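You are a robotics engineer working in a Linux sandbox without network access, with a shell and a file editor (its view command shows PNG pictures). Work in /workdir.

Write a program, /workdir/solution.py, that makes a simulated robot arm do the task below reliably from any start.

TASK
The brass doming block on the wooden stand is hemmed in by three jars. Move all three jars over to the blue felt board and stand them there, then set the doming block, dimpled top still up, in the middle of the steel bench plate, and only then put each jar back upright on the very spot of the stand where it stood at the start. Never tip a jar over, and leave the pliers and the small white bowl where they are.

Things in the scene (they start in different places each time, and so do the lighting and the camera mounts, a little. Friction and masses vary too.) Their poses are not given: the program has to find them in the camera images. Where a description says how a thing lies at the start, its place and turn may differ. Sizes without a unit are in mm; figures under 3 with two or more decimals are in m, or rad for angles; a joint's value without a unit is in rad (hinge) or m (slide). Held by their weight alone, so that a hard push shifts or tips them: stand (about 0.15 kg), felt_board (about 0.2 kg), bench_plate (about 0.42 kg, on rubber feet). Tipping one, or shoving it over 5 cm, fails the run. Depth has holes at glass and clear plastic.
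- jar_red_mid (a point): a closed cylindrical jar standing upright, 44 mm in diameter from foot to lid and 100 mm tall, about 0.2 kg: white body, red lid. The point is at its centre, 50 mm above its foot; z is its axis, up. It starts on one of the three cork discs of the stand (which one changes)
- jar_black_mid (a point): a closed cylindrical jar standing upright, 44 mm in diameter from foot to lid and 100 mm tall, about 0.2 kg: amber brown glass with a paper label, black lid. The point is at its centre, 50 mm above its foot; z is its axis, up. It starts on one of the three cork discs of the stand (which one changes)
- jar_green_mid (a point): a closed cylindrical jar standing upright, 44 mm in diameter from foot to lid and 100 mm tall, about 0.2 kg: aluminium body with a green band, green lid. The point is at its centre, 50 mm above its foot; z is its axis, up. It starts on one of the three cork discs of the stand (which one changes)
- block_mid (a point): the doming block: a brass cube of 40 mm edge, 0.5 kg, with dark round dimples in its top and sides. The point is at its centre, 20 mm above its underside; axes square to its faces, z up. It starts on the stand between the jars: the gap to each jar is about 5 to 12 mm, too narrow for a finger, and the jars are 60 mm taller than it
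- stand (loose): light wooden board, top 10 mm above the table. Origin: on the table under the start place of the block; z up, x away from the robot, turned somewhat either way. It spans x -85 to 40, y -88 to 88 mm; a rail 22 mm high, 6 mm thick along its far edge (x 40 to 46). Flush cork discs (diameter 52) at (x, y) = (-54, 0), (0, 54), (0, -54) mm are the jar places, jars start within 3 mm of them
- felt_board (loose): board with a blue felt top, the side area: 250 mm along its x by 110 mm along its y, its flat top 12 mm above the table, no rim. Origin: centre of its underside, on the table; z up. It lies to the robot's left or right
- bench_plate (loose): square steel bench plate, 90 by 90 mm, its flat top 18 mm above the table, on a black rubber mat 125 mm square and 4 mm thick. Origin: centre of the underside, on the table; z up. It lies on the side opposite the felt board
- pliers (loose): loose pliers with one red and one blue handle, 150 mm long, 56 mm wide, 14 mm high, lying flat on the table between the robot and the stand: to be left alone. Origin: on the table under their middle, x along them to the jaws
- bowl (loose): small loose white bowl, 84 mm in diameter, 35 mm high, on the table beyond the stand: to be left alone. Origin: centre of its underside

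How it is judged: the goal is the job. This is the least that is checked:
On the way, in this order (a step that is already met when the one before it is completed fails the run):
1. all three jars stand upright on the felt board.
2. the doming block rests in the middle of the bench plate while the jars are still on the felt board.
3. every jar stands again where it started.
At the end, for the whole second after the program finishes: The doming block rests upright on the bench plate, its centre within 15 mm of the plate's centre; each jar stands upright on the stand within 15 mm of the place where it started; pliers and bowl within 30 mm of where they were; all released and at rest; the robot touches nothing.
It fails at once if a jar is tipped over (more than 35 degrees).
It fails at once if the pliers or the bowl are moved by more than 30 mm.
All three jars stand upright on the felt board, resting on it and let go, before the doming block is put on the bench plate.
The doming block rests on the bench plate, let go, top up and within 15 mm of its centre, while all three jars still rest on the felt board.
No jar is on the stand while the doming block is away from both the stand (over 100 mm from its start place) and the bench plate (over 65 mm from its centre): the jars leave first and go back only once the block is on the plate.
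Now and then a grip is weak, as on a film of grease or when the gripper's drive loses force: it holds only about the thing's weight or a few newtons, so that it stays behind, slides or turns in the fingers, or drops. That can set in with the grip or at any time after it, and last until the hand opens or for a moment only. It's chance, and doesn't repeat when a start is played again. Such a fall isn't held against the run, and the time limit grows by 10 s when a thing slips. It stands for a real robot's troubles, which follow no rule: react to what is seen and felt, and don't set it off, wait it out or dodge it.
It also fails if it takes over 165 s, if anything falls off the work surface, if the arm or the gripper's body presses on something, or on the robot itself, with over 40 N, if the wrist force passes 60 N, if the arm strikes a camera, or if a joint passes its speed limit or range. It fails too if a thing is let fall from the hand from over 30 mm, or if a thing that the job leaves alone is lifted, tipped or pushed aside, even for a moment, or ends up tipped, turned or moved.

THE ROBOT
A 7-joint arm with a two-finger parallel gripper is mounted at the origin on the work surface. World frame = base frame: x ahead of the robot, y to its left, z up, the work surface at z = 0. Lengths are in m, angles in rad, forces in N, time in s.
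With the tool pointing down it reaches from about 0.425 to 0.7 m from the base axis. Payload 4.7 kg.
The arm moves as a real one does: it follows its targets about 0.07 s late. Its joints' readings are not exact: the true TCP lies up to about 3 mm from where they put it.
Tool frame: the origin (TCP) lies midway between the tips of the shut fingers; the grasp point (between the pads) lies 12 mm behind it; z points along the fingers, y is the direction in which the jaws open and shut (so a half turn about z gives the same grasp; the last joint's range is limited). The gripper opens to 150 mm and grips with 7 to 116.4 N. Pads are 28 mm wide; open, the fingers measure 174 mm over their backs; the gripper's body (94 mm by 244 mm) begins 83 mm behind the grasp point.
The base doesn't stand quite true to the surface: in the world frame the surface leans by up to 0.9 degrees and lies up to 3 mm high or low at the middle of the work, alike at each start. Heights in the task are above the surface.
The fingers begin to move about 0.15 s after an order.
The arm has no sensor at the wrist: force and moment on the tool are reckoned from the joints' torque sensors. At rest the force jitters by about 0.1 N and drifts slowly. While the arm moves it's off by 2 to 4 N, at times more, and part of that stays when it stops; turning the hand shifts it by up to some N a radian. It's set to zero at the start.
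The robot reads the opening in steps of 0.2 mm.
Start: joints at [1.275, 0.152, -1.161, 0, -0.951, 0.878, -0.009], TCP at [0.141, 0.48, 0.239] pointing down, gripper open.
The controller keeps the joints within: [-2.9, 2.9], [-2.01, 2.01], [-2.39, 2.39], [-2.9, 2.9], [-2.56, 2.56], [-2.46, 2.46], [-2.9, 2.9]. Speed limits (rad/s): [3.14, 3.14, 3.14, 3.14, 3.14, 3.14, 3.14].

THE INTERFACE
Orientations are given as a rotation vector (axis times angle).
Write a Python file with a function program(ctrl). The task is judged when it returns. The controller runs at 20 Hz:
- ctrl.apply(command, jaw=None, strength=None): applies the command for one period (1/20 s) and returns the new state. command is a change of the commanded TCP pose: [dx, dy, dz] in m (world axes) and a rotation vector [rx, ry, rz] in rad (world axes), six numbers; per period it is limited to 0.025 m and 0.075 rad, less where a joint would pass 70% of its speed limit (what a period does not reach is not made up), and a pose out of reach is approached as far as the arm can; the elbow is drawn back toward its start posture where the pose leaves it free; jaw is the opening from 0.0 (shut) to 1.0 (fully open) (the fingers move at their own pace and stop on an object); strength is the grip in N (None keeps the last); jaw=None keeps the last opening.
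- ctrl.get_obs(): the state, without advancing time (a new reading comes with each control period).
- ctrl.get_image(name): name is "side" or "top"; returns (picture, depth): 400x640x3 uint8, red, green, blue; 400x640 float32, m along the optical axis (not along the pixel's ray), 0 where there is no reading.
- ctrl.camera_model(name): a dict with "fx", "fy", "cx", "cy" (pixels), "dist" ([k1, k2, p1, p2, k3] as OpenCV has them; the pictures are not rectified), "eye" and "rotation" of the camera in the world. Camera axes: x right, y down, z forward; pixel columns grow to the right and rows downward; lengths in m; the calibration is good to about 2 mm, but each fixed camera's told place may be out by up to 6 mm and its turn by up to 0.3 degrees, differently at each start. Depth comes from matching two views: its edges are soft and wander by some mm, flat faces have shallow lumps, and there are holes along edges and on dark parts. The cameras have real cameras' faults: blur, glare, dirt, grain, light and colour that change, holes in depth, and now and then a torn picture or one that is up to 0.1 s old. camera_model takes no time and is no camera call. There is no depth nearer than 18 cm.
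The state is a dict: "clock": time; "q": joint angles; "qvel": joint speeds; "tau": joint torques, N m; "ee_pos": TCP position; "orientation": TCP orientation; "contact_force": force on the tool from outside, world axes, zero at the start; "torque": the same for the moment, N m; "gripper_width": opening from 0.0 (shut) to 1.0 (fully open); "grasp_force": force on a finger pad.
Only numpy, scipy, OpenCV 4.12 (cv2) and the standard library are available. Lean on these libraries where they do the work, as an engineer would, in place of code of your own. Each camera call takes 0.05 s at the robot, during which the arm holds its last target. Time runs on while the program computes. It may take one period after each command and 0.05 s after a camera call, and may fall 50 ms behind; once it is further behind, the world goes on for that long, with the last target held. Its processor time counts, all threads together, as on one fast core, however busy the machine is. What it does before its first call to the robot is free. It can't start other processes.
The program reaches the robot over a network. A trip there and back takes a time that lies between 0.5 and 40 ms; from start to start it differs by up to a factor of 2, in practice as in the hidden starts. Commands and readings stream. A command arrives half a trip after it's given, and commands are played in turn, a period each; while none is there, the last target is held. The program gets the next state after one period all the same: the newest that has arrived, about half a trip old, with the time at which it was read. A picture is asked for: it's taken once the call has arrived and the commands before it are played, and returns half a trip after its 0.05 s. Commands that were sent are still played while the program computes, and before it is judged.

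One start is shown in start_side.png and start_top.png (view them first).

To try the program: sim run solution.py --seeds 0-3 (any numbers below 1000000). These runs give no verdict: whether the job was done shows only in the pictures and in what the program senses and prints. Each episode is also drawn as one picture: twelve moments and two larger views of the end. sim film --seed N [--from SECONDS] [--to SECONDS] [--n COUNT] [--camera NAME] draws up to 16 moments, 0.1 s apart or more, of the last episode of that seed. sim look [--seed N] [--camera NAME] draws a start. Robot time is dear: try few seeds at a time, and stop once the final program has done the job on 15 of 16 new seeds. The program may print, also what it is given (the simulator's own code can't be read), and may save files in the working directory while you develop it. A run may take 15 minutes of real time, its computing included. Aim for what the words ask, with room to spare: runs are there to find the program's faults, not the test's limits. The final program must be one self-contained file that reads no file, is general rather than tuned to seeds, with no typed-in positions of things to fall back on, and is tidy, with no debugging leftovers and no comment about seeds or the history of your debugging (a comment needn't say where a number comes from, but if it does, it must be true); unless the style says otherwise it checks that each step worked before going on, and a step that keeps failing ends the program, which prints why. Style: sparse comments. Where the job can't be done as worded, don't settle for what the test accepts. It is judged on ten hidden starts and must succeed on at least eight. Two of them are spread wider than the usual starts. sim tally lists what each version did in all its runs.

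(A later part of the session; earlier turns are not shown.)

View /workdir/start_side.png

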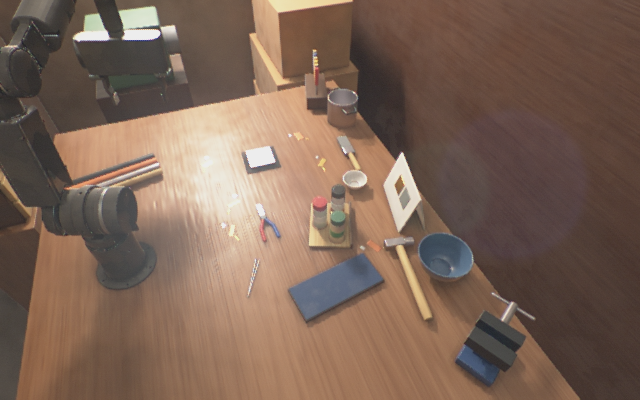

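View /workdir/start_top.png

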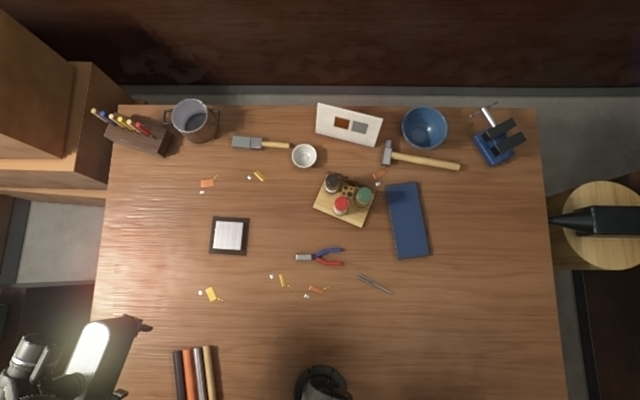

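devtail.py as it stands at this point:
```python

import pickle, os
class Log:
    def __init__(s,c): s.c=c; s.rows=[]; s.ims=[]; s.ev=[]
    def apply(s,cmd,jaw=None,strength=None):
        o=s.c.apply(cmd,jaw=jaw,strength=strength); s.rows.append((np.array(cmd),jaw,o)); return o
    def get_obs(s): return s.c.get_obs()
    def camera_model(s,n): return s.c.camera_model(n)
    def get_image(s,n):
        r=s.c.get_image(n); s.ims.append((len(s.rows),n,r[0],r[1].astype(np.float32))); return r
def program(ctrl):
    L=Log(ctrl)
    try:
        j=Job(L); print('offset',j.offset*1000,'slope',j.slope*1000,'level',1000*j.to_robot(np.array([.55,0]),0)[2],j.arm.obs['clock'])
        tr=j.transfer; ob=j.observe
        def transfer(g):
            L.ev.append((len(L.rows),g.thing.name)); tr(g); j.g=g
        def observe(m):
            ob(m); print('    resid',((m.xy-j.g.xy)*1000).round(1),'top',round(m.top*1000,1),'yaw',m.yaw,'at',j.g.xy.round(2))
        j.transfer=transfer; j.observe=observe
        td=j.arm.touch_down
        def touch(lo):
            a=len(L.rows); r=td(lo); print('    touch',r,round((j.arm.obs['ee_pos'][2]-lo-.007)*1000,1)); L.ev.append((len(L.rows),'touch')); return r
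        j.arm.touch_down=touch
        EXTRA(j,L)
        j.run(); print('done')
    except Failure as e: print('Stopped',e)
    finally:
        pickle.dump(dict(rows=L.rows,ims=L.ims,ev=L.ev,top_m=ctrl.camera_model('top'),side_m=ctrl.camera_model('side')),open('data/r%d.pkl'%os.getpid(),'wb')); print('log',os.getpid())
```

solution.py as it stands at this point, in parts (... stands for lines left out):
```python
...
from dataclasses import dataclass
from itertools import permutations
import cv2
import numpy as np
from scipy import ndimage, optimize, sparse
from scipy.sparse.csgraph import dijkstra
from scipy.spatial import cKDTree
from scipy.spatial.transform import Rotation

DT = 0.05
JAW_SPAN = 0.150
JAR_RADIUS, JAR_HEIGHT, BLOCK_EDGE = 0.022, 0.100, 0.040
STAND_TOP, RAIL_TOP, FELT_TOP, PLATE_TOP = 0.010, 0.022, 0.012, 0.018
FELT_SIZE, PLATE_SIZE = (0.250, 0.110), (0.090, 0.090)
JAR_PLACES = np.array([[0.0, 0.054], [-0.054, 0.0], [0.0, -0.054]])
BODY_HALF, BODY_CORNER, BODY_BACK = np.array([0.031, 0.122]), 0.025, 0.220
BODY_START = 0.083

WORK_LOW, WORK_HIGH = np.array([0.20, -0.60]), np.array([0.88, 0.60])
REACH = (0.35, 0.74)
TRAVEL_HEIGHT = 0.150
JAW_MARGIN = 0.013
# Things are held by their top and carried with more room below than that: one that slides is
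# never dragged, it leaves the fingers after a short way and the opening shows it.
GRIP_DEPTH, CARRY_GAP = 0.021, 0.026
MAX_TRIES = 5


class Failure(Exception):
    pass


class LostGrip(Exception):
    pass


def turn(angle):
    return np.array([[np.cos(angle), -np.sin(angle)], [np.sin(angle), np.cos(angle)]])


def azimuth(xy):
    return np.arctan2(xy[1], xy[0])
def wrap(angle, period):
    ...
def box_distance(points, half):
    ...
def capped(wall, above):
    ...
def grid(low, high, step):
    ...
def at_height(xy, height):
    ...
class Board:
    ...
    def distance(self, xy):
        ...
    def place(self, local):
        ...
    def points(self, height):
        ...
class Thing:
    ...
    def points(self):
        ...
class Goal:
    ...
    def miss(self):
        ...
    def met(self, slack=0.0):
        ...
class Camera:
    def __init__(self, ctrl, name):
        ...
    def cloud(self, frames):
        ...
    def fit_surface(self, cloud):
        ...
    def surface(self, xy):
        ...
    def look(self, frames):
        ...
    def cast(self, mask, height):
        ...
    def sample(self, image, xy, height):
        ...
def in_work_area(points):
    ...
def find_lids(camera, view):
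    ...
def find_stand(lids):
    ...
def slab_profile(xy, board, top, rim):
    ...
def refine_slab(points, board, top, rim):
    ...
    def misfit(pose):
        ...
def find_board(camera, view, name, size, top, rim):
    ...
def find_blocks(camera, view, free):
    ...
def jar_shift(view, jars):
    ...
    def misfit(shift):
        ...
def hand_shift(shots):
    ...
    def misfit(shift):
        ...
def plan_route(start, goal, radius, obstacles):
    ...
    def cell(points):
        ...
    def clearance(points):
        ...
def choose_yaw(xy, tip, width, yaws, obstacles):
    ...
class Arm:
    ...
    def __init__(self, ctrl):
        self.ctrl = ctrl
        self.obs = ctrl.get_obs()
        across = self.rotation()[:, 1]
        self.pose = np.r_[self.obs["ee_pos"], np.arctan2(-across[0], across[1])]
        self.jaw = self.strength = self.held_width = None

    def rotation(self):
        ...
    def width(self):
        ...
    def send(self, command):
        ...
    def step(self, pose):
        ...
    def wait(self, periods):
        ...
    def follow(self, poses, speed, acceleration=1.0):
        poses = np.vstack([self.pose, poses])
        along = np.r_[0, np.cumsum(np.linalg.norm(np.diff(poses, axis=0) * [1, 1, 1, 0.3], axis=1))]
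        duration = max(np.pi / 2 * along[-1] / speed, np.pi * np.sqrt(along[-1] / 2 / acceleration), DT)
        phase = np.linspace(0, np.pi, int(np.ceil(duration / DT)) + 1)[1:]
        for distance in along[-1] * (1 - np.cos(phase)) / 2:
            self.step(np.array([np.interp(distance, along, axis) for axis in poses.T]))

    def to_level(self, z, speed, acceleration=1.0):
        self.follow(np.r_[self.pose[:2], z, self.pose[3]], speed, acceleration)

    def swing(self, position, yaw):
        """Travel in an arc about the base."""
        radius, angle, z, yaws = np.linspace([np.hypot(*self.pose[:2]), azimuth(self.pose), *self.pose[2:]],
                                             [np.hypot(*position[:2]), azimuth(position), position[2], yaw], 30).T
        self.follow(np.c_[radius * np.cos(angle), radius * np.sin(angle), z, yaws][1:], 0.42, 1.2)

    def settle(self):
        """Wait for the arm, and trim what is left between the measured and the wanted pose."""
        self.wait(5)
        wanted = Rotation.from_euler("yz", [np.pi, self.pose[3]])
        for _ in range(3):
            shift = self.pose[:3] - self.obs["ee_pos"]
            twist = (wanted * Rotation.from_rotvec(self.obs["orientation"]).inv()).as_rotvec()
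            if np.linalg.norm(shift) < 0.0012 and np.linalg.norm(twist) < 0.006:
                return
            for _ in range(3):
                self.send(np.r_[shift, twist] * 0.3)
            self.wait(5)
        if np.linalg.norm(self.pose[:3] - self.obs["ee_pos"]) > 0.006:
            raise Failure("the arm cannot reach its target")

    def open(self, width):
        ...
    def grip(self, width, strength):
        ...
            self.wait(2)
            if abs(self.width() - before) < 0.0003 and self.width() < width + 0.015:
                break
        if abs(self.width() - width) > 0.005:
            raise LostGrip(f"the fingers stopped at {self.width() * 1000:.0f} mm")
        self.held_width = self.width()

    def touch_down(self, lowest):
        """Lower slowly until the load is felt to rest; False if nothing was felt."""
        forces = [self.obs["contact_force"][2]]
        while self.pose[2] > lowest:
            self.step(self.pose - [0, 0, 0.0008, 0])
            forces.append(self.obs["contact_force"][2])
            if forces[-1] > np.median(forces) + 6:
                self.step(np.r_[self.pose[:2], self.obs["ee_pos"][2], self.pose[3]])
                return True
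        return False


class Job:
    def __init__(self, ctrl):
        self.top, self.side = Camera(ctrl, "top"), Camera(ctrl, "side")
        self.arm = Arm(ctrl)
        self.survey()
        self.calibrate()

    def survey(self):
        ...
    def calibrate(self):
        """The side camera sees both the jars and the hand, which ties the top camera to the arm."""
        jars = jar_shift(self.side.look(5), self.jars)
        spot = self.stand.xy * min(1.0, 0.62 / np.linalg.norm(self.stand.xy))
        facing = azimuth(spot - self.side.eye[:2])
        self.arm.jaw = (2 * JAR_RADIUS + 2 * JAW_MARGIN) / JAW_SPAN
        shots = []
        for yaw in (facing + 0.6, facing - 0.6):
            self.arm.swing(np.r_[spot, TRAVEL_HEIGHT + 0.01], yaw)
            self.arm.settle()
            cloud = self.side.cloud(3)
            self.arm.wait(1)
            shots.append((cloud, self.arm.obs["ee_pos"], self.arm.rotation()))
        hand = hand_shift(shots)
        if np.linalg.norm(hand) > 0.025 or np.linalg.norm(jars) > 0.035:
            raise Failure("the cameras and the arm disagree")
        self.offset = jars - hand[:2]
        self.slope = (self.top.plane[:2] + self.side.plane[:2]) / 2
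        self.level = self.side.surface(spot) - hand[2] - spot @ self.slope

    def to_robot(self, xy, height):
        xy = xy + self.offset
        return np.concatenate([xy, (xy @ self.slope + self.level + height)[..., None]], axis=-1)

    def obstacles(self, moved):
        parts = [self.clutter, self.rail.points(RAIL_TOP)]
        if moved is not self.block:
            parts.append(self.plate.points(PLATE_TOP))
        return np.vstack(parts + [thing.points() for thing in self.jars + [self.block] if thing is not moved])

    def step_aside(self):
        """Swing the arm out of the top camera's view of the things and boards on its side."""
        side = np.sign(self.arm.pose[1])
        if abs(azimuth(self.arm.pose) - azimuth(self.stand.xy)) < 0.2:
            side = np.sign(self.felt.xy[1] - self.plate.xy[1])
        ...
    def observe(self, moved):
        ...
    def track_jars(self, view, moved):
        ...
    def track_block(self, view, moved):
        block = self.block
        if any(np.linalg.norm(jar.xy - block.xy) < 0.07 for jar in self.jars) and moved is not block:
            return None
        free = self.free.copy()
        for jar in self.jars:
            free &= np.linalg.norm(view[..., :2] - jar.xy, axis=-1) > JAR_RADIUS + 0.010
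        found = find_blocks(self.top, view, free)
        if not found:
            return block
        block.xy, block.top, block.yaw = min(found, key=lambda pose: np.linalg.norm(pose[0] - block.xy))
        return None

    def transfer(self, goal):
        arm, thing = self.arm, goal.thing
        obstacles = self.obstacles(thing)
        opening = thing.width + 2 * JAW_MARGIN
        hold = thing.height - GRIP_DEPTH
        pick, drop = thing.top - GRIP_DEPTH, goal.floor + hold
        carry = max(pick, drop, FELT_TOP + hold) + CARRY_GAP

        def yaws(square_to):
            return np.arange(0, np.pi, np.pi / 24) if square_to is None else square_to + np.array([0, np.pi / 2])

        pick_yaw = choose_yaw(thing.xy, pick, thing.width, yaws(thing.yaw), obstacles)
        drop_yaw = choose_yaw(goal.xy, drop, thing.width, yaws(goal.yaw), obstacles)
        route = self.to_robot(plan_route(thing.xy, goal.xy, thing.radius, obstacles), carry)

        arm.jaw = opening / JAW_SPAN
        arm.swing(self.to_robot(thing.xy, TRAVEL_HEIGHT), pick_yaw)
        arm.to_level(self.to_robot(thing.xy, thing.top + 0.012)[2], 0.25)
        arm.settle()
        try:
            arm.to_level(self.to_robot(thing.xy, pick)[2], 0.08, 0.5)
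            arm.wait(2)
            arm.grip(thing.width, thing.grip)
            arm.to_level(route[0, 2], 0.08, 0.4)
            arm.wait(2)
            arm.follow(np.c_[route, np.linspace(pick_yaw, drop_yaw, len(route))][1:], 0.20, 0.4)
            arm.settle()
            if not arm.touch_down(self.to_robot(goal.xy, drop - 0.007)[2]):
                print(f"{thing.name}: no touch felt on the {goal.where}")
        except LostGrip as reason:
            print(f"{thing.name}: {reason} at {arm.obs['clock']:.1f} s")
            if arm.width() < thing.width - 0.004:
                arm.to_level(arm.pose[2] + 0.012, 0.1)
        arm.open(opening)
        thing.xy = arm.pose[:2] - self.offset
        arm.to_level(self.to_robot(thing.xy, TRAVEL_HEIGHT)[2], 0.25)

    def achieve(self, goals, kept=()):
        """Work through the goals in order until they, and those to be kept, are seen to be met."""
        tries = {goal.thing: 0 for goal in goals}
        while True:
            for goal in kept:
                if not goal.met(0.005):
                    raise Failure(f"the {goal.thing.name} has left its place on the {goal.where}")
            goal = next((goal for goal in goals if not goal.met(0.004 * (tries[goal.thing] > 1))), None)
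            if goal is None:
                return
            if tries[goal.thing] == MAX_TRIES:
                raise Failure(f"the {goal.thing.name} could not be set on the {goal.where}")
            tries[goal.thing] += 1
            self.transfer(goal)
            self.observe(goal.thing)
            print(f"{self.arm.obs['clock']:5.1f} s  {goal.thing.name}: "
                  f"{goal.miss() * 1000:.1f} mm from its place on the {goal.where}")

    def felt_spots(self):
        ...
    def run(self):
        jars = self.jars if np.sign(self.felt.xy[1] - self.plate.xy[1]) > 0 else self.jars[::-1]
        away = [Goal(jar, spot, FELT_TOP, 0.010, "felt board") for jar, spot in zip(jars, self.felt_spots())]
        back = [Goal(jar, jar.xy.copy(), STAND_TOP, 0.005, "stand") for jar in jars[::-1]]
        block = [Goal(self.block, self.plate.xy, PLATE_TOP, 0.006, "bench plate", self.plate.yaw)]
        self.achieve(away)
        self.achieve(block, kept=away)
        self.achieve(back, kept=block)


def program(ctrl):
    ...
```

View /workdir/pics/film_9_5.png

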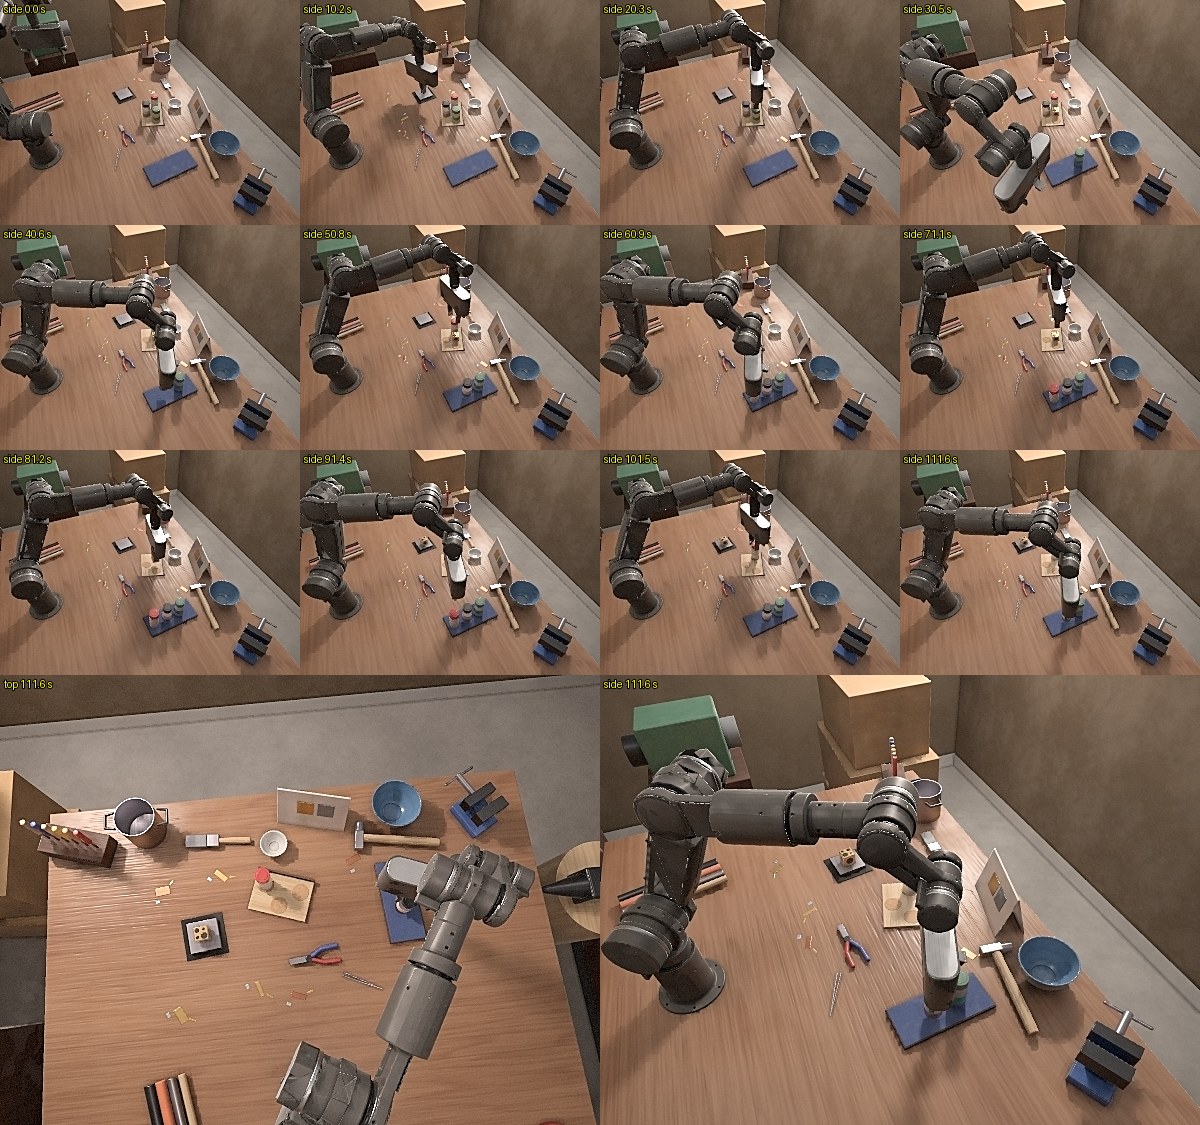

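```bash
cd /workdir; python3 - <<'E'
s=open('solution.py').read()
def rep(a,b):
    global s
    assert s.count(a)==1,a
    s=s.replace(a,b)
def between(a,b,new):
    global s
    i=s.index(a);j=s.index(b,i);s=s[:i]+new+s[j:]
rep("0.025, 0.220","0.025, 0.223")
rep("BODY_START = 0.083\n","BODY_START = 0.083\nSTART_TARGET = (0.141, 0.480, 0.239)\n")
rep("TRAVEL_HEIGHT = 0.150","TRAVEL_HEIGHT = 0.145")
rep('''np.r_[self.obs["ee_pos"], np.arctan2''','''np.r_[START_TARGET, np.arctan2''')
between("        duration = max(","    def to_level",'''        duration = max(1.875 * along[-1] / speed, np.sqrt(5.8 * along[-1] / acceleration), DT)
        t = np.linspace(0, 1, int(np.ceil(duration / DT)) + 1)[1:]
        for distance in along[-1] * t ** 3 * (10 - 15 * t + 6 * t ** 2):
            self.step(np.array([np.interp(distance, along, axis) for axis in poses.T]))

''')
rep("[1:], 0.42, 1.2)","[1:], 0.55, 1.2)")
between("    def settle(self):","    def open(",'''    def settle(self, tolerance):
        """Wait until the arm is at its target; if it comes to rest beside it, make up the rest."""
        track = []
        for _ in range(60):
            self.wait(1)
            track.append(self.obs["ee_pos"])
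            errors = np.linalg.norm(np.array(track[-3:]) - self.pose[:3], axis=1)
            if len(track) >= 3 and errors.max() < tolerance:
                return
            if len(track) >= 10 and np.ptp(track[-10:], axis=0).max() < 0.0006:
                if errors[-1] < 0.003:
                    return
                for change in [(self.pose[:3] - track[-1]) / 5] * 5:
                    self.send(np.r_[change, 0, 0, 0])
                track = []
        if errors[-1] > 0.005:
            raise Failure("the arm cannot reach its target")

''')
rep('''    def touch_down(''','''    def grip_is_firm(self):
        return self.obs["grasp_force"] > 0.7 * self.strength

    def touch_down(''')
rep("np.median(forces) + 6","np.median(forces) + 7")
rep("TRAVEL_HEIGHT + 0.01], yaw)\n            self.arm.settle()","TRAVEL_HEIGHT + 0.015], yaw)\n            self.arm.settle(0.002)")
rep("        self.arm = Arm(ctrl)\n","        self.arm = Arm(ctrl)\n        self.releases = []\n")
between("    def to_robot(","    def obstacles(",'''    def to_robot(self, xy, height):
        xy = xy + self.offset
        return np.concatenate([xy, (xy @ self.slope + self.level + height)[..., None]], axis=-1)

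    def aim(self, xy):
        """A place corrected by how the hand and the camera differed where things were let go nearby."""
        errors = [hand - seen for hand, seen in self.releases if np.linalg.norm(seen - xy) < 0.15]
        return xy + np.mean(errors, axis=0) if errors else xy

''')
between("    def transfer(","    def achieve(",'''    def pick_up(self, thing, grip_level, carry_level):
        """Grip and lift; a grip that feels weak is put back and taken anew."""
        arm = self.arm
        for _ in range(3):
            arm.grip(thing.width, thing.grip)
            if arm.grip_is_firm():
                arm.to_level(carry_level, 0.10, 0.5)
                arm.wait(3)
                if arm.grip_is_firm():
                    return
                arm.touch_down(grip_level)
            print(f"{thing.name}: weak grip at {arm.obs['clock']:.1f} s")
            arm.open(thing.width + 2 * JAW_MARGIN)
            arm.to_level(grip_level, 0.05, 0.5)
            arm.settle(0.002)
        raise LostGrip("the grip stayed weak")

    def transfer(self, goal):
        """Carry a thing to its goal. True if it was felt to stand there before it was let go."""
        arm, thing = self.arm, goal.thing
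        obstacles = self.obstacles(thing)
        opening = thing.width + 2 * JAW_MARGIN
        hold = thing.height - GRIP_DEPTH
        pick, drop = thing.top - GRIP_DEPTH, goal.floor + hold
        carry = max(pick, drop, FELT_TOP + hold) + CARRY_GAP

        def yaws(square_to):
            return np.arange(0, np.pi, np.pi / 24) if square_to is None else square_to + np.array([0, np.pi / 2])

        pick_yaw = choose_yaw(thing.xy, pick, thing.width, yaws(thing.yaw), obstacles)
        drop_yaw = choose_yaw(goal.xy, drop, thing.width, yaws(goal.yaw), obstacles)
        route = plan_route(thing.xy, goal.xy, thing.radius, obstacles)
        route += np.linspace(self.aim(thing.xy) - thing.xy, self.aim(goal.xy) - goal.xy, len(route))
        poses = np.c_[self.to_robot(route, carry), np.linspace(pick_yaw, drop_yaw, len(route))]
        grip_level = self.to_robot(route[0], pick)[2]

        arm.jaw = opening / JAW_SPAN
        arm.swing(self.to_robot(route[0], TRAVEL_HEIGHT), pick_yaw)
        arm.settle(0.003)
        arm.to_level(grip_level, 0.16, 0.6)
        arm.settle(0.0015)
        landed = False
        try:
            self.pick_up(thing, grip_level, poses[0, 2])
            arm.follow(poses[1:], 0.22, 0.4)
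            arm.settle(0.002)
            landed = arm.touch_down(self.to_robot(route[-1], drop - 0.007)[2])
            if not landed:
                print(f"{thing.name}: no touch felt on the {goal.where}")
        except LostGrip as reason:
            print(f"{thing.name}: {reason} at {arm.obs['clock']:.1f} s")
            if arm.width() < thing.width - 0.004:
                arm.to_level(arm.pose[2] + 0.012, 0.1)
        thing.xy = arm.obs["ee_pos"][:2] - self.offset
        arm.open(opening)
        arm.to_level(self.to_robot(thing.xy, TRAVEL_HEIGHT)[2], 0.25)
        arm.wait(2)
        return landed

''')
rep('''            self.transfer(goal)
            self.observe(goal.thing)
''','''            landed = self.transfer(goal)
            released_at = goal.thing.xy
            self.observe(goal.thing)
            if landed and np.linalg.norm(released_at - goal.thing.xy) < 0.007:
                self.releases.append((released_at, goal.thing.xy))
''')
open('solution.py','w').write(s)
E
sed -i 's/tr(g); j.g=g/j.g=g; return tr(g)/' devtail.py
echo 'def EXTRA(j,L): pass' > ex0.py; cat solution.py devtail.py ex0.py > dev.py; sim run dev.py --seeds 2-5
```

```text
seed 2: stopped at 110.17 s: the program stopped with an error, or used up its computing time (110.17 s, 0.52 s of it while the program computed)
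  peaks (forces smoothed over 0.04 s; joint_speed as a share of its limit): {'wrist_N': 14.72, 'joint_speed': 0.49}
  printed:
    Traceback (most recent call last):
      File "/workdir/dev.py", line 717, in program
        pickle.dump(dict(rows=L.rows,ims=L.ims,ev=L.ev,top_m=ctrl.camera_model('top'),side_m=ctrl.camera_model('side')),open('data/r%d.pkl'%os.getpid(),'wb')); print('log',os.getpid())
        ~~~~~~~~~~~^^^^^^^^^^^^^^^^^^^^^^^^^^^^^^^^^^^^^^^^^^^^^^^^^^^^^^^^^^^^^^^^^^^^^^^^^^^^^^^^^^^^^^^^^^^^^^^^^^^^^^^^^^^^^^^^^^^^^^^^^^^^^^^^^^^^^^^^^^^
    OSError: [Errno 27] File too large
    offset [-2.89191721 -0.90633204] slope [ 3.92737742 -5.85895496] level 4.643699557750151 7.1417
        touch True 0.1
        resid [-0.4 -1.3] top 111.1 yaw None at [0.53 0.4 ]
     18.8 s  left jar: 1.4 mm from its place on the felt board
        touch True -0.5
        resid [1.  2.3] top 112.1 yaw None at [0.46 0.4 ]
     33.5 s  near jar: 2.5 mm from its place on the felt board
        touch True -1.0
        resid [ 3.9 -0.9] top 111.8 yaw None at [0.4  0.41]
     48.6 s  right jar: 4.0 mm from its place on the felt board
        touch True 0.4
        resid [-0.8  1.9] top 56.3 yaw 1.4048380390664763 at [ 0.42 -0.4 ]
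     64.2 s  doming block: 2.1 mm from its place on the bench plate
        touch True 0.3
        resid [-2.9  1.5] top 108.7 yaw None at [ 0.53 -0.07]
     81.9 s  right jar: 3.2 mm from its place on the stand
        touch True -0.4
        resid [ 0.8 -2.3] top 108.6 yaw None at [0.51 0.  ]
     97.0 s  near jar: 2.4 mm from its place on the stand
        touch True -0.9
        resid [ 2.6 -0.8] top 109.6 yaw None at [0.58 0.03]
    109.8 s  left jar: 2.7 mm from its place on the stand
    done
seed 3: stopped at 99.50 s: the program stopped with an error, or used up its computing time (99.5 s, 0.62 s of it while the program computed)
  peaks (forces smoothed over 0.04 s; joint_speed as a share of its limit): {'wrist_N': 13.12, 'joint_speed': 0.51}
  printed:
    Traceback (most recent call last):
      File "/workdir/dev.py", line 717, in program
        pickle.dump(dict(rows=L.rows,ims=L.ims,ev=L.ev,top_m=ctrl.camera_model('top'),side_m=ctrl.camera_model('side')),open('data/r%d.pkl'%os.getpid(),'wb')); print('log',os.getpid())
        ~~~~~~~~~~~^^^^^^^^^^^^^^^^^^^^^^^^^^^^^^^^^^^^^^^^^^^^^^^^^^^^^^^^^^^^^^^^^^^^^^^^^^^^^^^^^^^^^^^^^^^^^^^^^^^^^^^^^^^^^^^^^^^^^^^^^^^^^^^^^^^^^^^^^^^
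    OSError: [Errno 27] File too large
    offset [-0.50790047  0.02970977] slope [  1.51838837 -10.85986943] level 5.394075822573284 6.6667
        touch True 2.4
        resid [ 0.  -1.9] top 112.1 yaw None at [0.51 0.37]
     19.1 s  left jar: 1.9 mm from its place on the felt board
        touch True 1.0
        resid [-0.9 -1.2] top 110.4 yaw None at [0.45 0.36]
     31.4 s  near jar: 1.5 mm from its place on the felt board
        touch True 1.5
        resid [-0.9 -0.3] top 111.0 yaw None at [0.38 0.35]
     44.9 s  right jar: 0.9 mm from its place on the felt board
        touch True -1.2
        resid [-0.4 -3.7] top 57.4 yaw 1.53432252271187 at [ 0.51 -0.32]
     59.1 s  doming block: 3.7 mm from its place on the bench plate
        touch True -1.6
        resid [ 1.2 -2.6] top 110.2 yaw None at [ 0.5 -0. ]
     75.0 s  right jar: 2.9 mm from its place on the stand
        touch True -2.5
        resid [-1.6  1. ] top 109.7 yaw None at [0.44 0.04]
     87.9 s  near jar: 1.9 mm from its place on the stand
        touch True -0.5
        resid [-0.1 -1.4] top 110.6 yaw None at [0.48 0.1 ]
     99.2 s  left jar: 1.4 mm from its place on the stand
    done
seed 4: stopped at 90.97 s: the program stopped with an error, or used up its computing time (90.97 s, 0.62 s of it while the program computed)
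  peaks (forces smoothed over 0.04 s; joint_speed as a share of its limit): {'wrist_N': 14.44, 'joint_speed': 0.49}
  printed:
    Traceback (most recent call last):
      File "/workdir/dev.py", line 717, in program
        pickle.dump(dict(rows=L.rows,ims=L.ims,ev=L.ev,top_m=ctrl.camera_model('top'),side_m=ctrl.camera_model('side')),open('data/r%d.pkl'%os.getpid(),'wb')); print('log',os.getpid())
        ~~~~~~~~~~~^^^^^^^^^^^^^^^^^^^^^^^^^^^^^^^^^^^^^^^^^^^^^^^^^^^^^^^^^^^^^^^^^^^^^^^^^^^^^^^^^^^^^^^^^^^^^^^^^^^^^^^^^^^^^^^^^^^^^^^^^^^^^^^^^^^^^^^^^^^
    OSError: [Errno 27] File too large
    offset [-0.67720585 -3.06687373] slope [-0.32090381 -4.79842265] level 4.9092917704956065 5.85
        touch True 1.2
        resid [0.5 2. ] top 111.6 yaw None at [0.66 0.31]
     15.9 s  left jar: 2.1 mm from its place on the felt board
        touch True 1.1
        resid [-1.6 -1.9] top 112.6 yaw None at [0.6  0.31]
     27.1 s  near jar: 2.5 mm from its place on the felt board
        touch True -2.0
        resid [-1.4  1.9] top 110.0 yaw None at [0.53 0.31]
     39.8 s  right jar: 2.4 mm from its place on the felt board
        touch True 1.0
        resid [-3.9  1.1] top 58.1 yaw -0.03134927127909367 at [ 0.46 -0.23]
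     53.6 s  doming block: 4.1 mm from its place on the bench plate
        touch True -1.2
        resid [0.2 1.7] top 108.3 yaw None at [0.58 0.07]
     67.2 s  right jar: 1.7 mm from its place on the stand
        touch True 0.2
        resid [-2.7 -2. ] top 110.5 yaw None at [0.52 0.11]
     79.2 s  near jar: 3.3 mm from its place on the stand
        touch True -1.2
        resid [-1.6  1.6] top 109.9 yaw None at [0.56 0.18]
     90.7 s  left jar: 2.3 mm from its place on the stand
    done
seed 5: stopped at 100.37 s: the program stopped with an error, or used up its computing time (100.37 s, 0.54 s of it while the program computed)
  peaks (forces smoothed over 0.04 s; joint_speed as a share of its limit): {'wrist_N': 12.36, 'joint_speed': 0.49}
  printed:
    Traceback (most recent call last):
      File "/workdir/dev.py", line 717, in program
        pickle.dump(dict(rows=L.rows,ims=L.ims,ev=L.ev,top_m=ctrl.camera_model('top'),side_m=ctrl.camera_model('side')),open('data/r%d.pkl'%os.getpid(),'wb')); print('log',os.getpid())
        ~~~~~~~~~~~^^^^^^^^^^^^^^^^^^^^^^^^^^^^^^^^^^^^^^^^^^^^^^^^^^^^^^^^^^^^^^^^^^^^^^^^^^^^^^^^^^^^^^^^^^^^^^^^^^^^^^^^^^^^^^^^^^^^^^^^^^^^^^^^^^^^^^^^^^^
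    OSError: [Errno 27] File too large
    offset [ 0.27308184 -0.14040437] slope [ 1.32508316 -4.93108205] level 6.17019711276088 6.65
        touch True 0.4
        resid [-1.6  1.1] top 112.4 yaw None at [ 0.6  -0.31]
     17.4 s  right jar: 1.9 mm from its place on the felt board
        touch True -1.2
        resid [-1.6  2.2] top 112.8 yaw None at [ 0.53 -0.31]
     30.8 s  near jar: 2.8 mm from its place on the felt board
        touch True -1.7
        resid [ 0.6 -0.1] top 111.1 yaw None at [ 0.47 -0.32]
     45.4 s  left jar: 0.6 mm from its place on the felt board
        touch True 0.4
        resid [ 2.  -1.5] top 57.2 yaw 0.09387615211619858 at [0.51 0.28]
     58.7 s  doming block: 2.5 mm from its place on the bench plate
        touch True -0.5
        resid [-0.3  0.2] top 108.2 yaw None at [0.64 0.09]
     74.9 s  left jar: 0.4 mm from its place on the stand
        touch True -0.3
        resid [-0.8  0.5] top 107.9 yaw None at [0.57 0.05]
     88.5 s  near jar: 0.9 mm from its place on the stand
        touch True -1.5
        resid [-1.8 -0. ] top 110.1 yaw None at [ 0.61 -0.01]
    100.1 s  right jar: 1.8 mm from its place on the stand
    done
seed 2 drawn, picture: /workdir/pics/film_13_2.png
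seed 3 drawn, picture: /workdir/pics/film_13_3.png
seed 4 drawn, picture: /workdir/pics/film_13_4.png
seed 5 drawn, picture: /workdir/pics/film_13_5.png
4 run
```

View /workdir/pics/film_13_2.png

```bash
cd /workdir; ls -la data; sim film --seed 3 --from 22 --to 29 --n 16
```

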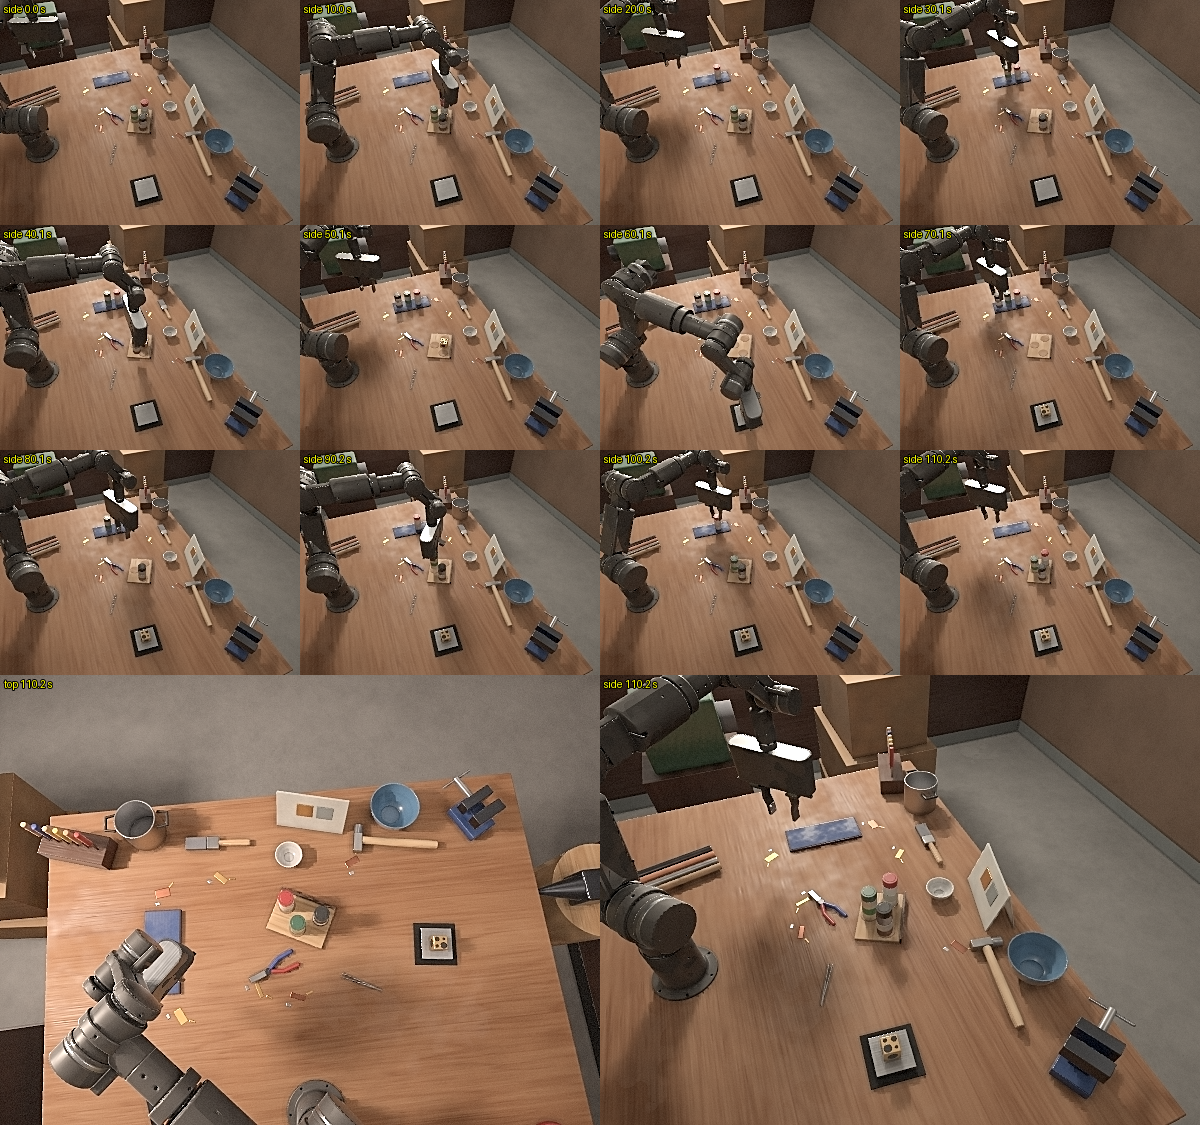

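```text
total 598356
drwxr-xr-x 2 agent agent     4096 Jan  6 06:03 .
drwxr-xr-x 4 agent agent     4096 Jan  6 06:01 ..
-rw-r--r-- 1 agent agent 21506490 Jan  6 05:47 c0_871.pkl
-rw-r--r-- 1 agent agent 21506490 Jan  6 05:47 c1_867.pkl
-rw-r--r-- 1 agent agent 21506490 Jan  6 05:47 c2_868.pkl
-rw-r--r-- 1 agent agent 21506490 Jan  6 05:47 c3_869.pkl
-rw-r--r-- 1 agent agent 55558527 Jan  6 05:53 g5389.pkl
-rw-r--r-- 1 agent agent 55558527 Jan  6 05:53 g5390.pkl
-rw-r--r-- 1 agent agent 43145198 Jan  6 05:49 h.pkl
-rw-r--r-- 1 agent agent 67108864 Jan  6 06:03 r13565.pkl
-rw-r--r-- 1 agent agent 67108864 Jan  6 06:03 r13566.pkl
-rw-r--r-- 1 agent agent 67108864 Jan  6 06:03 r13567.pkl
-rw-r--r-- 1 agent agent 67108864 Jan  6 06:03 r13569.pkl
-rw-r--r-- 1 agent agent 38131387 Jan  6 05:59 r9901.pkl
-rw-r--r-- 1 agent agent 65832664 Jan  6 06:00 r9903.pkl
picture: /workdir/pics/part_0_3.png
```

```bash
cd /workdir; rm data/r*.pkl; python3 - <<'E'
s=open('solution.py').read()
def rep(a,b):
    global s
    assert s.count(a)==1,a
    s=s.replace(a,b)
rep('''        errors = [hand - seen for hand, seen in self.releases if np.linalg.norm(seen - xy) < 0.15]
        return xy + np.mean(errors, axis=0) if errors else xy
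''','''        near = [(hand - seen, np.linalg.norm(seen - xy)) for hand, seen in self.releases]
        near = [(error, 1 / (gap + 0.005)) for error, gap in near if gap < 0.15] + [(np.zeros(2), 10.0)]
        errors, weights = zip(*near)
        return xy + np.average(errors, axis=0, weights=weights)
''')
rep("< 0.07 for jar","< 0.11 for jar")
rep('STAND_TOP, 0.005, "stand"','STAND_TOP, 0.006, "stand"')
rep('PLATE_TOP, 0.006, "bench','PLATE_TOP, 0.007, "bench')
rep('''            goal = next((goal for goal in goals if not goal.met(0.004 * (tries[goal.thing] > 1))), None)
''','''            late = self.arm.obs["clock"] > LAST_FINE_CORRECTION
            goal = next((goal for goal in goals if not goal.met(0.004 * (late or tries[goal.thing] > 1))), None)
''')
rep("MAX_TRIES = 5\n","MAX_TRIES = 5\nLAST_FINE_CORRECTION = 125.0\n")
rep('''        self.survey()
        self.calibrate()
''','''        retry(self.survey)
        self.calibrate()
''')
rep('''def turn(angle):''','''def retry(action, times=3):
    for _ in range(times - 1):
        try:
            return action()
        except Failure as reason:
            print(f"Looking again: {reason}.")
    return action()


def turn(angle):''')
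rep("jars = jar_shift(self.side.look(5), self.jars)","jars = retry(lambda: jar_shift(self.side.look(5), self.jars))")
open('solution.py','w').write(s)
t=open('devtail.py').read()
t=t.replace("s.ims.append((len(s.rows),n,r[0],r[1].astype(np.float32)))","s.ims=s.ims[-17:]+[(len(s.rows),n,r[0],r[1])]")
open('devtail.py','w').write(t)
E
cat > ptail.py <<'E'
def program(ctrl):
    global refine_slab
    rs=refine_slab; mis=[]
    def refine_slab(*a):
        r=rs(*a); mis.append(round(r[1]*1000,1)); return r
    j=Job.__new__(Job); j.top,j.side=Camera(ctrl,'top'),Camera(ctrl,'side')
    lk=j.top.look; V=[]
    def look(n): V.append(lk(n)); return V[-1]
    j.top.look=look
    j.survey(); v=V[0]
    st=[]
    for jar in j.jars:
        m=(np.linalg.norm(v[...,:2]-jar.xy,axis=-1)<.035)&(v[...,2]>jar.top-.014)
        st.append((int(m.sum()),*[int(x) for x in 4000*np.sqrt(np.linalg.eigvalsh(np.cov(j.top.cast(m,jar.top-.01).T)))]))
    P=np.array([x.xy for x in j.jars]); err=np.linalg.norm(j.block.xy+JAR_PLACES@turn(j.stand.yaw).T-P,axis=1).mean()
    np.set_printoptions(precision=2,suppress=True)
    print('S',j.block.xy,round(j.stand.yaw,2),'F',j.felt.xy,round(wrap(j.felt.yaw,np.pi),2),'P',j.plate.xy,mis,st,len(find_lids(j.top,v)),round(err*1000,1),jar_shift(j.side.look(3),j.jars)*1000)
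E
cat solution.py ptail.py > per.py; sim run per.py --seeds 10-33 | grep -v -e peaks -e printed -e drawn -e ': ran'
```

```bash
cd /workdir; cat > ex2.py <<'E'
def EXTRA(j,L):
    a=j.arm; rng=np.random.default_rng(); fo=a.follow; se=a.send; st=dict(n=0,at=-1,k=0)
    def follow(poses,speed,acc=1.0):
        if a.held_width and np.ndim(poses)==2:
            st['n']+=1
            if st['n'] in (2,5,8): st['at']=int(rng.integers(12,38)); st['k']=0
        fo(poses,speed,acc)
    def send(c):
        jaw=a.jaw
        if st['at']>=0:
            st['k']+=1
            if st['k']==st['at']: print('  FORCED DROP',a.obs['clock'],a.pose.round(3)); st['w']=a.width()
            if st['at']<=st['k']<st['at']+4: a.jaw=(st['w']+.002)/JAW_SPAN
            if st['k']>st['at']+4: st['at']=-1
        se(c); a.jaw=jaw
    a.follow=follow; a.send=send
E
cat solution.py devtail.py ex2.py > dev.py; sim run dev.py --seeds 6-7
```

```text
    S [ 0.62 -0.02] -0.27 F [ 0.51 -0.37] -0.05 P [0.54 0.43] [np.float64(1.2), np.float64(1.3)] [(126, 39, 41), (141, 37, 46), (138, 39, 44)] 3 1.3 [-6.47  6.72]
    S [ 0.62 -0.05] -0.75 F [0.57 0.31] 0.03 P [ 0.51 -0.38] [np.float64(1.2), np.float64(1.5)] [(136, 39, 46), (147, 40, 46), (127, 37, 42)] 3 0.8 [ 7.63 -2.73]
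    S [0.65 0.09] -0.02 F [0.62 0.31] -0.14 P [ 0.52 -0.26] [np.float64(1.2), np.float64(1.2)] [(144, 38, 48), (140, 38, 45), (145, 41, 45)] 3 2.0 [-2.84  2.7 ]
    S [0.7  0.11] -0.05 F [ 0.51 -0.36] 0.15 P [0.5  0.24] [np.float64(1.2), np.float64(1.4)] [(144, 39, 48), (129, 36, 44), (134, 40, 44)] 3 0.5 [-10.05  -6.23]
    S [0.67 0.04] 0.68 F [ 0.4  -0.37] -0.14 P [0.57 0.27] [np.float64(1.2), np.float64(1.2)] [(135, 38, 44), (137, 40, 43), (144, 39, 48)] 3 1.0 [-0.09 -6.44]
    S [0.51 0.11] -0.18 F [ 0.5  -0.32] 0.09 P [0.47 0.41] [np.float64(1.3), np.float64(1.3)] [(130, 38, 41), (141, 36, 45), (138, 39, 42)] 3 1.3 [-0.37  0.16]
    S [0.49 0.1 ] 0.04 F [0.37 0.41] -0.11 P [ 0.48 -0.22] [np.float64(1.2), np.float64(1.3)] [(147, 39, 45), (145, 39, 43), (145, 39, 43)] 3 2.1 [ 5.76 -1.23]
    S [ 0.58 -0.12] -0.35 F [ 0.44 -0.39] 0.13 P [0.51 0.31] [np.float64(1.2), np.float64(1.2)] [(150, 38, 47), (147, 39, 44), (153, 39, 46)] 3 0.7 [ 5.17 -5.87]
    S [ 0.65 -0.04] -0.57 F [ 0.36 -0.41] 0.12 P [0.56 0.27] [np.float64(1.1), np.float64(1.5)] [(131, 36, 47), (135, 38, 44), (138, 39, 45)] 3 0.3 [-1.86  5.15]
    S [0.5  0.05] -0.54 F [0.36 0.33] 0.09 P [ 0.55 -0.3 ] [np.float64(1.3), np.float64(1.3)] [(143, 37, 45), (137, 36, 43), (153, 41, 42)] 3 1.0 [-2.77 -0.44]
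    S [ 0.71 -0.06] -0.11 F [ 0.46 -0.33] 0.05 P [0.45 0.18] [np.float64(1.2), np.float64(1.1)] [(135, 40, 44), (139, 40, 45), (147, 40, 48)] 3 1.2 [-0.29 -0.56]
    S [0.61 0.09] -0.3 F [0.62 0.34] -0.07 P [ 0.51 -0.31] [np.float64(1.2), np.float64(1.2)] [(145, 40, 44), (150, 38, 45), (131, 36, 44)] 3 0.9 [-7.21 -6.03]
    S [0.53 0.01] 0.33 F [ 0.53 -0.27] -0.04 P [0.46 0.22] [np.float64(1.2), np.float64(1.4)] [(143, 40, 41), (147, 38, 43), (148, 40, 42)] 3 1.6 [-1.12  3.78]
    S [0.68 0.08] -0.24 F [ 0.53 -0.36] 0.13 P [0.41 0.28] [np.float64(1.3), np.float64(1.2)] [(134, 40, 44), (134, 37, 46), (132, 41, 42)] 3 0.7 [-8.65  3.72]
    S [0.52 0.1 ] 0.45 F [0.38 0.36] -0.13 P [ 0.45 -0.31] [np.float64(1.1), np.float64(1.4)] [(159, 41, 45), (144, 39, 42), (136, 39, 41)] 3 1.2 [  4.5  -13.79]
    S [ 0.67 -0.11] -0.37 F [ 0.51 -0.37] 0.0 P [0.57 0.29] [np.float64(1.3), np.float64(1.2)] [(130, 38, 45), (139, 39, 46), (140, 38, 48)] 3 1.0 [6.45 0.63]
    S [0.67 0.01] -0.01 F [0.51 0.41] -0.11 P [ 0.55 -0.26] [np.float64(1.3), np.float64(1.4)] [(129, 37, 44), (145, 38, 47), (130, 38, 44)] 3 0.3 [6.78 0.44]
    S [0.69 0.07] 0.39 F [0.41 0.3 ] 0.09 P [ 0.53 -0.39] [np.float64(1.2), np.float64(1.5)] [(139, 39, 46), (137, 38, 46), (135, 39, 46)] 3 1.9 [0.84 3.87]
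    S [0.67 0.17] -0.02 F [0.55 0.41] 0.07 P [ 0.5  -0.18] [np.float64(1.2), np.float64(1.2)] [(142, 40, 46), (131, 38, 44), (135, 39, 45)] 3 1.3 [ 2.11 -1.62]
    S [ 0.58 -0.01] -0.36 F [0.58 0.39] 0.15 P [ 0.59 -0.29] [np.float64(1.3), np.float64(1.5)] [(150, 40, 45), (154, 40, 45), (128, 35, 43)] 3 0.8 [2.08 0.56]
    S [0.66 0.09] 0.13 F [ 0.45 -0.36] -0.01 P [0.43 0.26] [np.float64(1.2), np.float64(1.2)] [(142, 38, 47), (141, 39, 44), (134, 39, 43)] 3 2.0 [6.71 1.6 ]
    S [ 0.58 -0.03] -0.36 F [0.49 0.36] 0.14 P [ 0.53 -0.32] [np.float64(1.1), np.float64(1.4)] [(151, 39, 48), (138, 37, 44), (130, 37, 42)] 3 0.6 [-14.62  -2.41]
    S [0.59 0.13] -0.06 F [ 0.52 -0.32] 0.1 P [0.46 0.35] [np.float64(1.1), np.float64(1.2)] [(137, 40, 41), (142, 37, 45), (159, 39, 48)] 3 0.6 [ 0.23 -1.29]
    S [0.64 0.05] -0.4 F [ 0.53 -0.31] -0.03 P [0.41 0.23] [np.float64(1.3), np.float64(1.4)] [(149, 39, 46), (131, 37, 41), (162, 42, 46)] 3 1.3 [1.3  0.02]
24 run
```

```text
seed 6: ran (133.64 s, 0.76 s of it while the program computed)
  peaks (forces smoothed over 0.04 s; joint_speed as a share of its limit): {'wrist_N': 15.13, 'joint_speed': 0.49}
  printed:
    offset [ 1.34188388 -1.87038745] slope [ 4.04730226 -8.09468315] level 4.722709701351073 7.1333
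        touch True 0.9
        resid [-2.6 -0.8] top 111.7 yaw None at [0.47 0.22]
     17.9 s  left jar: 2.7 mm from its place on the felt board
      FORCED DROP 23.7083 [ 0.624 -0.013  0.122 -0.63 ]
    near jar: it slipped out of the fingers at 24.3 s
        resid [ 219.4 -219.6] top 109.7 yaw None at [0.4  0.22]
     28.2 s  near jar: 310.4 mm from its place on the felt board
        touch True -0.0
        resid [0.7 0.7] top 111.7 yaw None at [0.4  0.22]
     41.2 s  near jar: 0.9 mm from its place on the felt board
        touch True -0.1
        resid [ 0.9 -0.1] top 112.1 yaw None at [0.33 0.21]
     55.2 s  right jar: 0.9 mm from its place on the felt board
      FORCED DROP 62.35 [ 0.636 -0.073  0.069 -0.388]
    doming block: it slipped out of the fingers at 62.9 s
        resid [ 84.7 155.1] top 48.8 yaw -0.275560350317876 at [ 0.54 -0.24]
     67.6 s  doming block: 176.7 mm from its place on the bench plate
        touch True -0.7
        resid [-0.3 -0.1] top 56.6 yaw 0.049412381245913024 at [ 0.54 -0.24]
     80.5 s  doming block: 0.3 mm from its place on the bench plate
        touch True -0.1
        resid [-2.  -0.8] top 110.2 yaw None at [ 0.65 -0.09]
     96.3 s  right jar: 2.1 mm from its place on the stand
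      FORCED DROP 101.7083 [0.443 0.139 0.121 0.044]
    near jar: it slipped out of the fingers at 102.3 s
        resid [-177.7  143.8] top 99.6 yaw None at [ 0.63 -0.02]
    105.6 s  near jar: 228.6 mm from its place on the stand
        touch True -0.4
        resid [-0.1 -1.1] top 110.3 yaw None at [ 0.63 -0.02]
    119.5 s  near jar: 1.1 mm from its place on the stand
        touch True -0.6
        resid [-0.2 -1.7] top 110.1 yaw None at [0.7  0.01]
    131.9 s  left jar: 1.7 mm from its place on the stand
    done
    log 4833
seed 7: ran (27.32 s, 0.23 s of it while the program computed)
  peaks (forces smoothed over 0.04 s; joint_speed as a share of its limit): {'wrist_N': 12.0, 'joint_speed': 0.49}
  printed:
    offset [-0.19385911  1.37315651] slope [ 3.54854677 -6.85519767] level 4.876234401573997 5.5583
        touch True -0.2
        resid [0.5 0.1] top 110.9 yaw None at [0.48 0.24]
     15.5 s  left jar: 0.5 mm from its place on the felt board
      FORCED DROP 21.3 [ 0.436  0.1    0.121 -0.1  ]
    near jar: it slipped out of the fingers at 21.9 s
    Stopped the near jar is not seen standing upright
    log 4832
seed 6 drawn, picture: /workdir/pics/film_39_6.png
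seed 7 drawn, picture: /workdir/pics/film_39_7.png
2 run
```

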